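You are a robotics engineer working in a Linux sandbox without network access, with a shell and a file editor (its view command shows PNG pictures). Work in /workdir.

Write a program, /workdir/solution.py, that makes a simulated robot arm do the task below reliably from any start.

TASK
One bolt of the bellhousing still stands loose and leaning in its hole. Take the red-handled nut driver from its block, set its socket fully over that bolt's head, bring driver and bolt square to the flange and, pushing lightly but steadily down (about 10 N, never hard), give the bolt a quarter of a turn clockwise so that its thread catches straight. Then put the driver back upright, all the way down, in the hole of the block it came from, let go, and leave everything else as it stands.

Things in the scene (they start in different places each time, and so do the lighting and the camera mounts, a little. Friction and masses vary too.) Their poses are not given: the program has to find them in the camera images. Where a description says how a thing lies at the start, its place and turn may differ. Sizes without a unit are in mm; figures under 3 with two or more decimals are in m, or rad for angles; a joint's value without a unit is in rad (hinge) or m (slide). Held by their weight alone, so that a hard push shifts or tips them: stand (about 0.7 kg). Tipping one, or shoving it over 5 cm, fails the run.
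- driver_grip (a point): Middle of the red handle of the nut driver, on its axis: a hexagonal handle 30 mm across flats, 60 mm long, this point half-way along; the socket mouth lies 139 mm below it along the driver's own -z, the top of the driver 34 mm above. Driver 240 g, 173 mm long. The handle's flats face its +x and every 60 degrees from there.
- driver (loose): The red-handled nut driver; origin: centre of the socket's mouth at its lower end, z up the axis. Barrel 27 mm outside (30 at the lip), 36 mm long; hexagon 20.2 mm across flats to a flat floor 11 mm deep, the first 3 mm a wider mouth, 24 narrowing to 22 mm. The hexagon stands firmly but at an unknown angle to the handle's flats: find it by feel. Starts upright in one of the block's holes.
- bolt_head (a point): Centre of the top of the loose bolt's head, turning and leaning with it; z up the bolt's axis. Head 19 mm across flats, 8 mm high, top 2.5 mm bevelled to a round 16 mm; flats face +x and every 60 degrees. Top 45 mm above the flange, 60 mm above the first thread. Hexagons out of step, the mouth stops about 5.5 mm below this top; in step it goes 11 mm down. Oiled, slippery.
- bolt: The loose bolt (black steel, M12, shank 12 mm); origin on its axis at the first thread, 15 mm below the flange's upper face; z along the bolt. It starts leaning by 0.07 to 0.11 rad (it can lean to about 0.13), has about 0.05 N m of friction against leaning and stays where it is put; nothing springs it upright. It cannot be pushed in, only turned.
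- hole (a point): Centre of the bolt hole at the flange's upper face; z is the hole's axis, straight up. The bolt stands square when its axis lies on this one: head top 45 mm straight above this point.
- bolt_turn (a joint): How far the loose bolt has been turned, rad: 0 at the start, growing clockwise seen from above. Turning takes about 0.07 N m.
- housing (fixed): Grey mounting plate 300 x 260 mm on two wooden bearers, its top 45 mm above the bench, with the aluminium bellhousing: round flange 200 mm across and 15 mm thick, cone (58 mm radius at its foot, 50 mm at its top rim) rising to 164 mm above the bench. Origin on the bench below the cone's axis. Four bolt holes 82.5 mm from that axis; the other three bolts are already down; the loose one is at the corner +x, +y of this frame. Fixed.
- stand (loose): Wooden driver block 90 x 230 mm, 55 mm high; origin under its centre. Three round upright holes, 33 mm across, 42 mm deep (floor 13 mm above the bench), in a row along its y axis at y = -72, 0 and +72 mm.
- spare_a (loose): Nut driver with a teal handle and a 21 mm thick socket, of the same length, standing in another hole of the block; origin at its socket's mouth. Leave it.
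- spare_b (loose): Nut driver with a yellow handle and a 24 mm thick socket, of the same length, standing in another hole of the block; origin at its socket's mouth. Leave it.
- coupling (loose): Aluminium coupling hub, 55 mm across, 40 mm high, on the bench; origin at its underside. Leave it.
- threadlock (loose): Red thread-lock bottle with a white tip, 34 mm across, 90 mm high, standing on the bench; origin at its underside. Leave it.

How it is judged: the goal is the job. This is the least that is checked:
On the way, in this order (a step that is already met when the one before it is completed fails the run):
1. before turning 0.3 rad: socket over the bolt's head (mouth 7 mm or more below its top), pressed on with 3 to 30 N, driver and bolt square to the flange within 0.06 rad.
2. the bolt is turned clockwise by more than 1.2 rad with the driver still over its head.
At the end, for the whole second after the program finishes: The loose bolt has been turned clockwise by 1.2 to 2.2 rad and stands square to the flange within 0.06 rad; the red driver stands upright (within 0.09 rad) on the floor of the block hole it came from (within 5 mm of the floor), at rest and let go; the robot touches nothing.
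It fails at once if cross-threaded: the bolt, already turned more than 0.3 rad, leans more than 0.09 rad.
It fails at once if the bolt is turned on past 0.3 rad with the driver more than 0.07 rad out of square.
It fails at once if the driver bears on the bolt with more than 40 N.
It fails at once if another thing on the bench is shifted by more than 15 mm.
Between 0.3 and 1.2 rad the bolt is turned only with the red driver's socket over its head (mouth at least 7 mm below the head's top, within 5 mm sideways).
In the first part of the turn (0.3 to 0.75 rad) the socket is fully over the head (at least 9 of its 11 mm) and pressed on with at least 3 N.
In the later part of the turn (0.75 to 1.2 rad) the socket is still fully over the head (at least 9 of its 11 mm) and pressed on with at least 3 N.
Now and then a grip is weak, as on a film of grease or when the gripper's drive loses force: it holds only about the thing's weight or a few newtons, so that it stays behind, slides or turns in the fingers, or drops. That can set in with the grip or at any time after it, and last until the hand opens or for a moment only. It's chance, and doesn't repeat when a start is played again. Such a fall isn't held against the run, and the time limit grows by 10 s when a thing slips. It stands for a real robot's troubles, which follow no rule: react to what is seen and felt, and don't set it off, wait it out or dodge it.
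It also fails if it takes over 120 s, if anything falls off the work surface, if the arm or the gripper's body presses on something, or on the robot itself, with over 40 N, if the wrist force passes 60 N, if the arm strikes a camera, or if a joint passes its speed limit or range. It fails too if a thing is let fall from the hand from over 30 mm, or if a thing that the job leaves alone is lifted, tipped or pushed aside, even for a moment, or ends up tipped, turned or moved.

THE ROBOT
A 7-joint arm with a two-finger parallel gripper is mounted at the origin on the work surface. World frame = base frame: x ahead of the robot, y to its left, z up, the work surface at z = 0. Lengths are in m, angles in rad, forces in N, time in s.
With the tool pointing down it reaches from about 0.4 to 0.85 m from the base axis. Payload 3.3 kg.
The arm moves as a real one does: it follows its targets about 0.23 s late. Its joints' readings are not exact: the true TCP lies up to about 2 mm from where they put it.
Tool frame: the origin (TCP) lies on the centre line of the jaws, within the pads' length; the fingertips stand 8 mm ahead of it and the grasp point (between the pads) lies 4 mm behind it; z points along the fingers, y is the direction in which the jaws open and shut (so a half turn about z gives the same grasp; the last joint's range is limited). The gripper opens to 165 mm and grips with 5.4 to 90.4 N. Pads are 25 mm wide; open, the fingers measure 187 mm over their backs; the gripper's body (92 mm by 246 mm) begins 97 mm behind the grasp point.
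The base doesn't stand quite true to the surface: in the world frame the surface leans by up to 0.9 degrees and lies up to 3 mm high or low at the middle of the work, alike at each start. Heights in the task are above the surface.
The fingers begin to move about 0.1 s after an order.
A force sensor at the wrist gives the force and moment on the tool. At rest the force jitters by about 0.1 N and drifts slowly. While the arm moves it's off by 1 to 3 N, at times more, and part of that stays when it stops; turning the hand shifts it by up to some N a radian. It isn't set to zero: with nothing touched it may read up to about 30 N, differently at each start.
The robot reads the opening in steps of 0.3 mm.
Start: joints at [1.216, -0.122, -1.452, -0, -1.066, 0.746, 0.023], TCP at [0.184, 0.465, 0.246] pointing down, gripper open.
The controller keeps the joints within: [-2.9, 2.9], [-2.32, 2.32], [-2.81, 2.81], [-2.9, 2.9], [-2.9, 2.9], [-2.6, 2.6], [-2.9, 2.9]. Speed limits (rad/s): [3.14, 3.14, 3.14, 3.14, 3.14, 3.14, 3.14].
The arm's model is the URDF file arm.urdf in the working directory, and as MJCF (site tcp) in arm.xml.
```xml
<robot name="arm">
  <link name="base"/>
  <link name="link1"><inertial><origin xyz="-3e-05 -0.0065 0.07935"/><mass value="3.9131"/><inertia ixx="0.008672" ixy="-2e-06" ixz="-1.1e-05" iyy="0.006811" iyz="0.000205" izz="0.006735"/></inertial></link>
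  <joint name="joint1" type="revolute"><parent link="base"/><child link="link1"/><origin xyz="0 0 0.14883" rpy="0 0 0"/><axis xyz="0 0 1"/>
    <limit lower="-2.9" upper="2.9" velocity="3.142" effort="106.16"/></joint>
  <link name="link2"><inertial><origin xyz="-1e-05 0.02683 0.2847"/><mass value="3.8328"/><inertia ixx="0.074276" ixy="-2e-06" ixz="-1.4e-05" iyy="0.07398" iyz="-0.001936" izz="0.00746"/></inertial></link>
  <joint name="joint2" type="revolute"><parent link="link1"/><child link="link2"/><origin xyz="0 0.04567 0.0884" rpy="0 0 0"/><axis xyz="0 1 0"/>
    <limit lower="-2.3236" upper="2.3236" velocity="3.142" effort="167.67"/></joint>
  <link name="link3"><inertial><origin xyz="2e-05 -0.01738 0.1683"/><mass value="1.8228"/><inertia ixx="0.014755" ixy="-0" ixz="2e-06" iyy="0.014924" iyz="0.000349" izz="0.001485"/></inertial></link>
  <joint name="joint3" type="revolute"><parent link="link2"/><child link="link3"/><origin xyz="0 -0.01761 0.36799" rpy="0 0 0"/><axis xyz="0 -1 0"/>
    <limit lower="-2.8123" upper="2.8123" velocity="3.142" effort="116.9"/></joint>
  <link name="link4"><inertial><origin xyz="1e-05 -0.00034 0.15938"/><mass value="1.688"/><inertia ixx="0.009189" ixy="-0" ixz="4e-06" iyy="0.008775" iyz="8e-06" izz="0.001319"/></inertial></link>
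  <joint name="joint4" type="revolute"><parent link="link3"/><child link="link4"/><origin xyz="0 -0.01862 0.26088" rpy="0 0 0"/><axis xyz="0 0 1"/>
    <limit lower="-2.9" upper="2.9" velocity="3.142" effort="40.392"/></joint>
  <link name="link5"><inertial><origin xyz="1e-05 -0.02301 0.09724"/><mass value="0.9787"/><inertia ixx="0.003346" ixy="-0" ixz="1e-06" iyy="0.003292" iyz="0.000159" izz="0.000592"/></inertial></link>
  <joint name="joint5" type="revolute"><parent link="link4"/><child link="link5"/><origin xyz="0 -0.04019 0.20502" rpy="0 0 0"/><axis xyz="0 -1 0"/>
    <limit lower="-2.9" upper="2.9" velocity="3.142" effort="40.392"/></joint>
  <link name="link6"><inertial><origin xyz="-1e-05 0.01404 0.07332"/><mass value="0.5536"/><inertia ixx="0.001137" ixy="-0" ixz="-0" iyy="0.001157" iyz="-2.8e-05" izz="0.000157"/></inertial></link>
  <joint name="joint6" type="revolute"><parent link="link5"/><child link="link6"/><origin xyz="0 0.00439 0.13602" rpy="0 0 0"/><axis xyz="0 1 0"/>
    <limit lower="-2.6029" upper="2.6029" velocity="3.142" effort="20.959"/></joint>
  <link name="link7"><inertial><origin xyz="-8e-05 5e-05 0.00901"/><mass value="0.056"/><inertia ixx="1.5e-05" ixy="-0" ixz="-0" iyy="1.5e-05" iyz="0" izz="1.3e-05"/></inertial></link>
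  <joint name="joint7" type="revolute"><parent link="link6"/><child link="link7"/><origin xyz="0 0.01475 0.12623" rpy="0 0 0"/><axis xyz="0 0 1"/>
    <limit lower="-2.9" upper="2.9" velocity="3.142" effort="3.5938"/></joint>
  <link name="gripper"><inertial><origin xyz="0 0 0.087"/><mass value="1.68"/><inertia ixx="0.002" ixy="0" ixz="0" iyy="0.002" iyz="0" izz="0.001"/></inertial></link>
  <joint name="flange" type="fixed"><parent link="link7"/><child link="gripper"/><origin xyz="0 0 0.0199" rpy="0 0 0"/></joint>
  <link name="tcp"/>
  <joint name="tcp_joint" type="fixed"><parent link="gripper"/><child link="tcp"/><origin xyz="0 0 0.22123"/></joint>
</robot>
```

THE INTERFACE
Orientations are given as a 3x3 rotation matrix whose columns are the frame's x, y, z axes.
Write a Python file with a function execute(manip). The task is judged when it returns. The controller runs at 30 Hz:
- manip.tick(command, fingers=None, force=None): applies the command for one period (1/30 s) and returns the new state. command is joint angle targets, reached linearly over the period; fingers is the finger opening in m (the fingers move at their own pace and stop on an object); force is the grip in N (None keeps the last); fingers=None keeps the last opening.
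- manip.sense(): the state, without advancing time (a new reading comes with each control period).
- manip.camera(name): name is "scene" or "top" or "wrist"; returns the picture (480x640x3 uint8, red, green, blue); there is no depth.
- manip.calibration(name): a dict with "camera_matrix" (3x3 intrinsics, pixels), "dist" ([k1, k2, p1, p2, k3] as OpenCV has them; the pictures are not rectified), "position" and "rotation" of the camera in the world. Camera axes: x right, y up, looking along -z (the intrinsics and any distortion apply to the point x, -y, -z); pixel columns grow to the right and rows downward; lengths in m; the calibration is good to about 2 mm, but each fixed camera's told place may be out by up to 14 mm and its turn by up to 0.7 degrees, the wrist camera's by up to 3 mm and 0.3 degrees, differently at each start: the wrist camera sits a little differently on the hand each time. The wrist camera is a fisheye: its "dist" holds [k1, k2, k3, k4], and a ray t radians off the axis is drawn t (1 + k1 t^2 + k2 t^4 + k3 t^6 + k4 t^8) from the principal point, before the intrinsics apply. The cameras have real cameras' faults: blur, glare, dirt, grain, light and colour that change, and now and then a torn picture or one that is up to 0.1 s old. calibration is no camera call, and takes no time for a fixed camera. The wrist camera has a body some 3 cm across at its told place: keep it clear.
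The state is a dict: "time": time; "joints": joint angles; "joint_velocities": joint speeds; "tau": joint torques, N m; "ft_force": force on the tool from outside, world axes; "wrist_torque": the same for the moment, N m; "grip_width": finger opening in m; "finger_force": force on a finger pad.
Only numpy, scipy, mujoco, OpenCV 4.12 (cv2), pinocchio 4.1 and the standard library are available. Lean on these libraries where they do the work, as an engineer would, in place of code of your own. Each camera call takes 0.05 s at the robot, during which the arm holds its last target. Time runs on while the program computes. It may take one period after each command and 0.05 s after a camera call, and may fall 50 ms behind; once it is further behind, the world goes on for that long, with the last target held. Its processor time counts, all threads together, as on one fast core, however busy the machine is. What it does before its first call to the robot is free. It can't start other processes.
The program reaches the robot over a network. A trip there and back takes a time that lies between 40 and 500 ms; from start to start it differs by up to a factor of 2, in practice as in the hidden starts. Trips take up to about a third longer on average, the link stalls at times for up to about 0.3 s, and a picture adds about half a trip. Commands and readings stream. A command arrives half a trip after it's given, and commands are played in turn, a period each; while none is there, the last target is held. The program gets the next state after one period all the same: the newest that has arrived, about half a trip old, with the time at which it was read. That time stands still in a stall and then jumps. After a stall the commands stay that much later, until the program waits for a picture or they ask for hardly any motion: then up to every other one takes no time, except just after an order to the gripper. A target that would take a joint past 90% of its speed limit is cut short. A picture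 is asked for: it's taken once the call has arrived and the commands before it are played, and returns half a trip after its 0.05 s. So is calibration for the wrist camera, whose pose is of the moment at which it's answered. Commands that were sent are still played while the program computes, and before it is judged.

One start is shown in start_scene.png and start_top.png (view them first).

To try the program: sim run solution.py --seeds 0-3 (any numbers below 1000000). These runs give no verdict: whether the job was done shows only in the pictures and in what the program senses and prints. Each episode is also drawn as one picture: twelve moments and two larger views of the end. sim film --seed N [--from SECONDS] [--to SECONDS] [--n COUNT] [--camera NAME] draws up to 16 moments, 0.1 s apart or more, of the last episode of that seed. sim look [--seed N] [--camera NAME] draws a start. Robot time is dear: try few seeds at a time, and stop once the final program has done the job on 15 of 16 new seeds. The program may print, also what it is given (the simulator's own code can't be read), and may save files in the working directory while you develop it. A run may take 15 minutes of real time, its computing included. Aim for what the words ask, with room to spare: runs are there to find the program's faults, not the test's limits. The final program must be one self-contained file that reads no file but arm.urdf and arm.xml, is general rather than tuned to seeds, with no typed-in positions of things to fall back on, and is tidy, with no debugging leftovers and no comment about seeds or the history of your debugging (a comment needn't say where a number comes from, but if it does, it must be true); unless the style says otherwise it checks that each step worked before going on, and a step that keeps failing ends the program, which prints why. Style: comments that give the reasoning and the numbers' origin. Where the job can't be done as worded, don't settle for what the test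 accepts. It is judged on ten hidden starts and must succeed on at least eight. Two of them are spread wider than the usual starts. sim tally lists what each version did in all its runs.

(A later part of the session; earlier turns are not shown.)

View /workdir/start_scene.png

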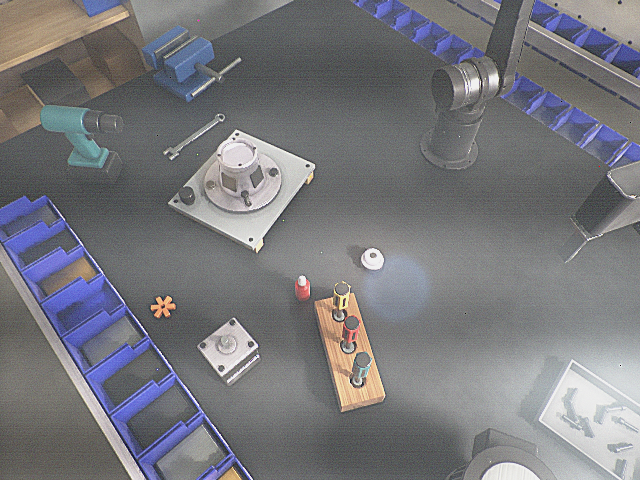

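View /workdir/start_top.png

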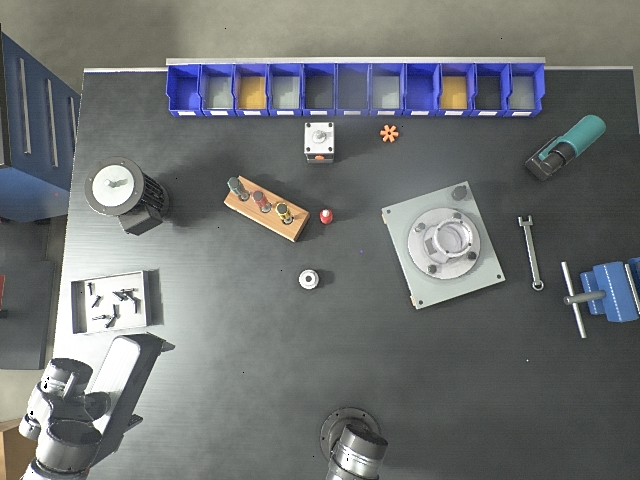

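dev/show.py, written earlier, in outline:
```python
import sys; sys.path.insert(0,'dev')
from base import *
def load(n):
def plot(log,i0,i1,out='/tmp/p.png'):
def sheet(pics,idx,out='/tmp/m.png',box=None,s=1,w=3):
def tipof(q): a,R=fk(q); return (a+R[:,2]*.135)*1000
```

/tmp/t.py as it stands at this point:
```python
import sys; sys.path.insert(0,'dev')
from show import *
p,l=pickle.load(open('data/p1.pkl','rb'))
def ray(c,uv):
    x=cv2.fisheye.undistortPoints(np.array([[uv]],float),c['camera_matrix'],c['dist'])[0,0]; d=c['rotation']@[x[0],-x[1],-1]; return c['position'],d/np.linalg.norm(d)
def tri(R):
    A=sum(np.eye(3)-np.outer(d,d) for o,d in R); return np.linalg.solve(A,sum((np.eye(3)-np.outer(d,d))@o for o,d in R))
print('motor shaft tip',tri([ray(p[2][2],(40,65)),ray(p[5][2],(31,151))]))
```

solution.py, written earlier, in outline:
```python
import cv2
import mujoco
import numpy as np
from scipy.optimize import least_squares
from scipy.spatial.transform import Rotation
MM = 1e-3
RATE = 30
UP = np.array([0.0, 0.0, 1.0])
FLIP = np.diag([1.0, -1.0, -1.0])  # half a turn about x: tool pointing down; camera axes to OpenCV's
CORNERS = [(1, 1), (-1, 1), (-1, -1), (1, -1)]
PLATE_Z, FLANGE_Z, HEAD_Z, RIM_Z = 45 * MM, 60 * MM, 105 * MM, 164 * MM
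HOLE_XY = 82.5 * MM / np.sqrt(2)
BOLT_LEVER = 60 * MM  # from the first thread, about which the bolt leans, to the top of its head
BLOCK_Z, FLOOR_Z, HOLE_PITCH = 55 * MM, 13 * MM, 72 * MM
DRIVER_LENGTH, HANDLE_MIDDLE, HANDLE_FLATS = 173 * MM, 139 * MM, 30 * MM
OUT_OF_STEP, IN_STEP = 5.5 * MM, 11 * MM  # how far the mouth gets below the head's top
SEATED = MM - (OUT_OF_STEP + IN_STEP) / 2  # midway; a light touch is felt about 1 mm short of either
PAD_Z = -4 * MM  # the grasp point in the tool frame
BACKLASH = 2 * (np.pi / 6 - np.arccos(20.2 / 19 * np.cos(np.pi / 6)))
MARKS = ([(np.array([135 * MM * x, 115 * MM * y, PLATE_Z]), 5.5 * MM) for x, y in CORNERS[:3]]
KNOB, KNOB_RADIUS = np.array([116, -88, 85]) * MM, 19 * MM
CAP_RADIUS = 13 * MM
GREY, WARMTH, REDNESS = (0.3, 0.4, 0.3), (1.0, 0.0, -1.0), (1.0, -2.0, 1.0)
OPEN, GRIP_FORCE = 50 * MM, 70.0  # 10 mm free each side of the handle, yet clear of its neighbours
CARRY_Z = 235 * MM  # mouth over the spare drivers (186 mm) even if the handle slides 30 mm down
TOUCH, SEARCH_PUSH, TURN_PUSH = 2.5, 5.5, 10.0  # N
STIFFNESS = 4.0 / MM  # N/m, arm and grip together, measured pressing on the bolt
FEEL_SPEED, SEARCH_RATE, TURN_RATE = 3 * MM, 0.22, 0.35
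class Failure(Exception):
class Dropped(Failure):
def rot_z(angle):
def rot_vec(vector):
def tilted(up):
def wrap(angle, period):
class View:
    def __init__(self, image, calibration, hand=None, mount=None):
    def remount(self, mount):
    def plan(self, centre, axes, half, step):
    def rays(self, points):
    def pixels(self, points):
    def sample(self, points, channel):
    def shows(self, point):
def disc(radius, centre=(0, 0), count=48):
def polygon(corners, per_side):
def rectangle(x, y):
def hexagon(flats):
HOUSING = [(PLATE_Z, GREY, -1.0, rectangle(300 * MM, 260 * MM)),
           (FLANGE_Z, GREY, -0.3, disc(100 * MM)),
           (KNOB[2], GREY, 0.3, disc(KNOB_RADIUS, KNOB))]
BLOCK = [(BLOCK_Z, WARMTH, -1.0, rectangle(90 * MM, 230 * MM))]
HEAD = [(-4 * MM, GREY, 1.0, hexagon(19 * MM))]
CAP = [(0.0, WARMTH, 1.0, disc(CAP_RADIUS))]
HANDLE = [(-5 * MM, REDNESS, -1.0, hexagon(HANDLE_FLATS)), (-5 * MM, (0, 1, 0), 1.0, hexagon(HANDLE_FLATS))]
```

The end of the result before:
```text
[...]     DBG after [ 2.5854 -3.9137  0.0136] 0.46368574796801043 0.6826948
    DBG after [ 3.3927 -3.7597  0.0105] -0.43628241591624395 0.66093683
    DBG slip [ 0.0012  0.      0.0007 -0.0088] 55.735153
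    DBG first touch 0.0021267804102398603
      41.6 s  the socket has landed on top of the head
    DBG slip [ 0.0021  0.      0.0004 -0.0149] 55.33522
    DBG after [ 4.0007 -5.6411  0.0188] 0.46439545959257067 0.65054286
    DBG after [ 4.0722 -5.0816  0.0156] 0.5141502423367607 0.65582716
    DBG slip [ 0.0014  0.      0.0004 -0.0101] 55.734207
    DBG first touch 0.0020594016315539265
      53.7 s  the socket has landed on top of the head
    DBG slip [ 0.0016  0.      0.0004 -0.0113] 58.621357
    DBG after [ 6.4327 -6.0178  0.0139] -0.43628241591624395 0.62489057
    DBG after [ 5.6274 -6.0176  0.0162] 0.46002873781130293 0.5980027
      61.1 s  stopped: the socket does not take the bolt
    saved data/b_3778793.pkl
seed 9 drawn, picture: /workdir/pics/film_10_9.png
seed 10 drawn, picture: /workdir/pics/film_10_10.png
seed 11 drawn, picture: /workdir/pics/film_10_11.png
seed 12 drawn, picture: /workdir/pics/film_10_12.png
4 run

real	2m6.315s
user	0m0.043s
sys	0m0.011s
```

```bash
cd /workdir; cat > /tmp/t.py <<'E'
import sys; sys.path.insert(0,'dev')
from show import *
import solution as S
rows=[]
for n in ('b_3779756','b_3778793'):
    c,p,l=load(n); idx=[k for k,x in enumerate(p) if x[0]=='wrist' and x[2]['grip_width']<.033]; print([(k,p[k][2]['time']) for k in idx])
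    ims=[p[k][1][222:312,272:332] for k in idx[:3]+idx[4:5]+idx[-2:]]
    rows.append(np.hstack([cv2.resize(x[...,::-1],None,fx=5,fy=5,interpolation=cv2.INTER_CUBIC) for x in ims]))
    rows.append(np.hstack([cv2.resize(np.dstack([(x@np.float32(S.REDNESS)*1.3+50).clip(0,255).astype(np.uint8)]*3),None,fx=5,fy=5,interpolation=cv2.INTER_CUBIC) for x in ims]))
cv2.imwrite('/tmp/m.png',np.vstack(rows))
c,p,l=load('b_3779756'); plot2(l,52,76)
E
PYTHONPATH=. python3 /tmp/t.py; sim film --seed 9 --from 62 --to 75 --n 12
```

View /tmp/m.png

View /tmp/p.png

View /workdir/pics/film_10_9.png

```text
picture: /workdir/pics/part_0_9.png
Traceback (most recent call last):
  File "/tmp/t.py", line 2, in <module>
    from show import *
  File "/workdir/dev/show.py", line 2, in <module>
    from base import *
  File "/workdir/dev/base.py", line 1, in <module>
    import numpy as np, pickle, time, os, mujoco, cv2
ModuleNotFoundError: No module named 'cv2'
```

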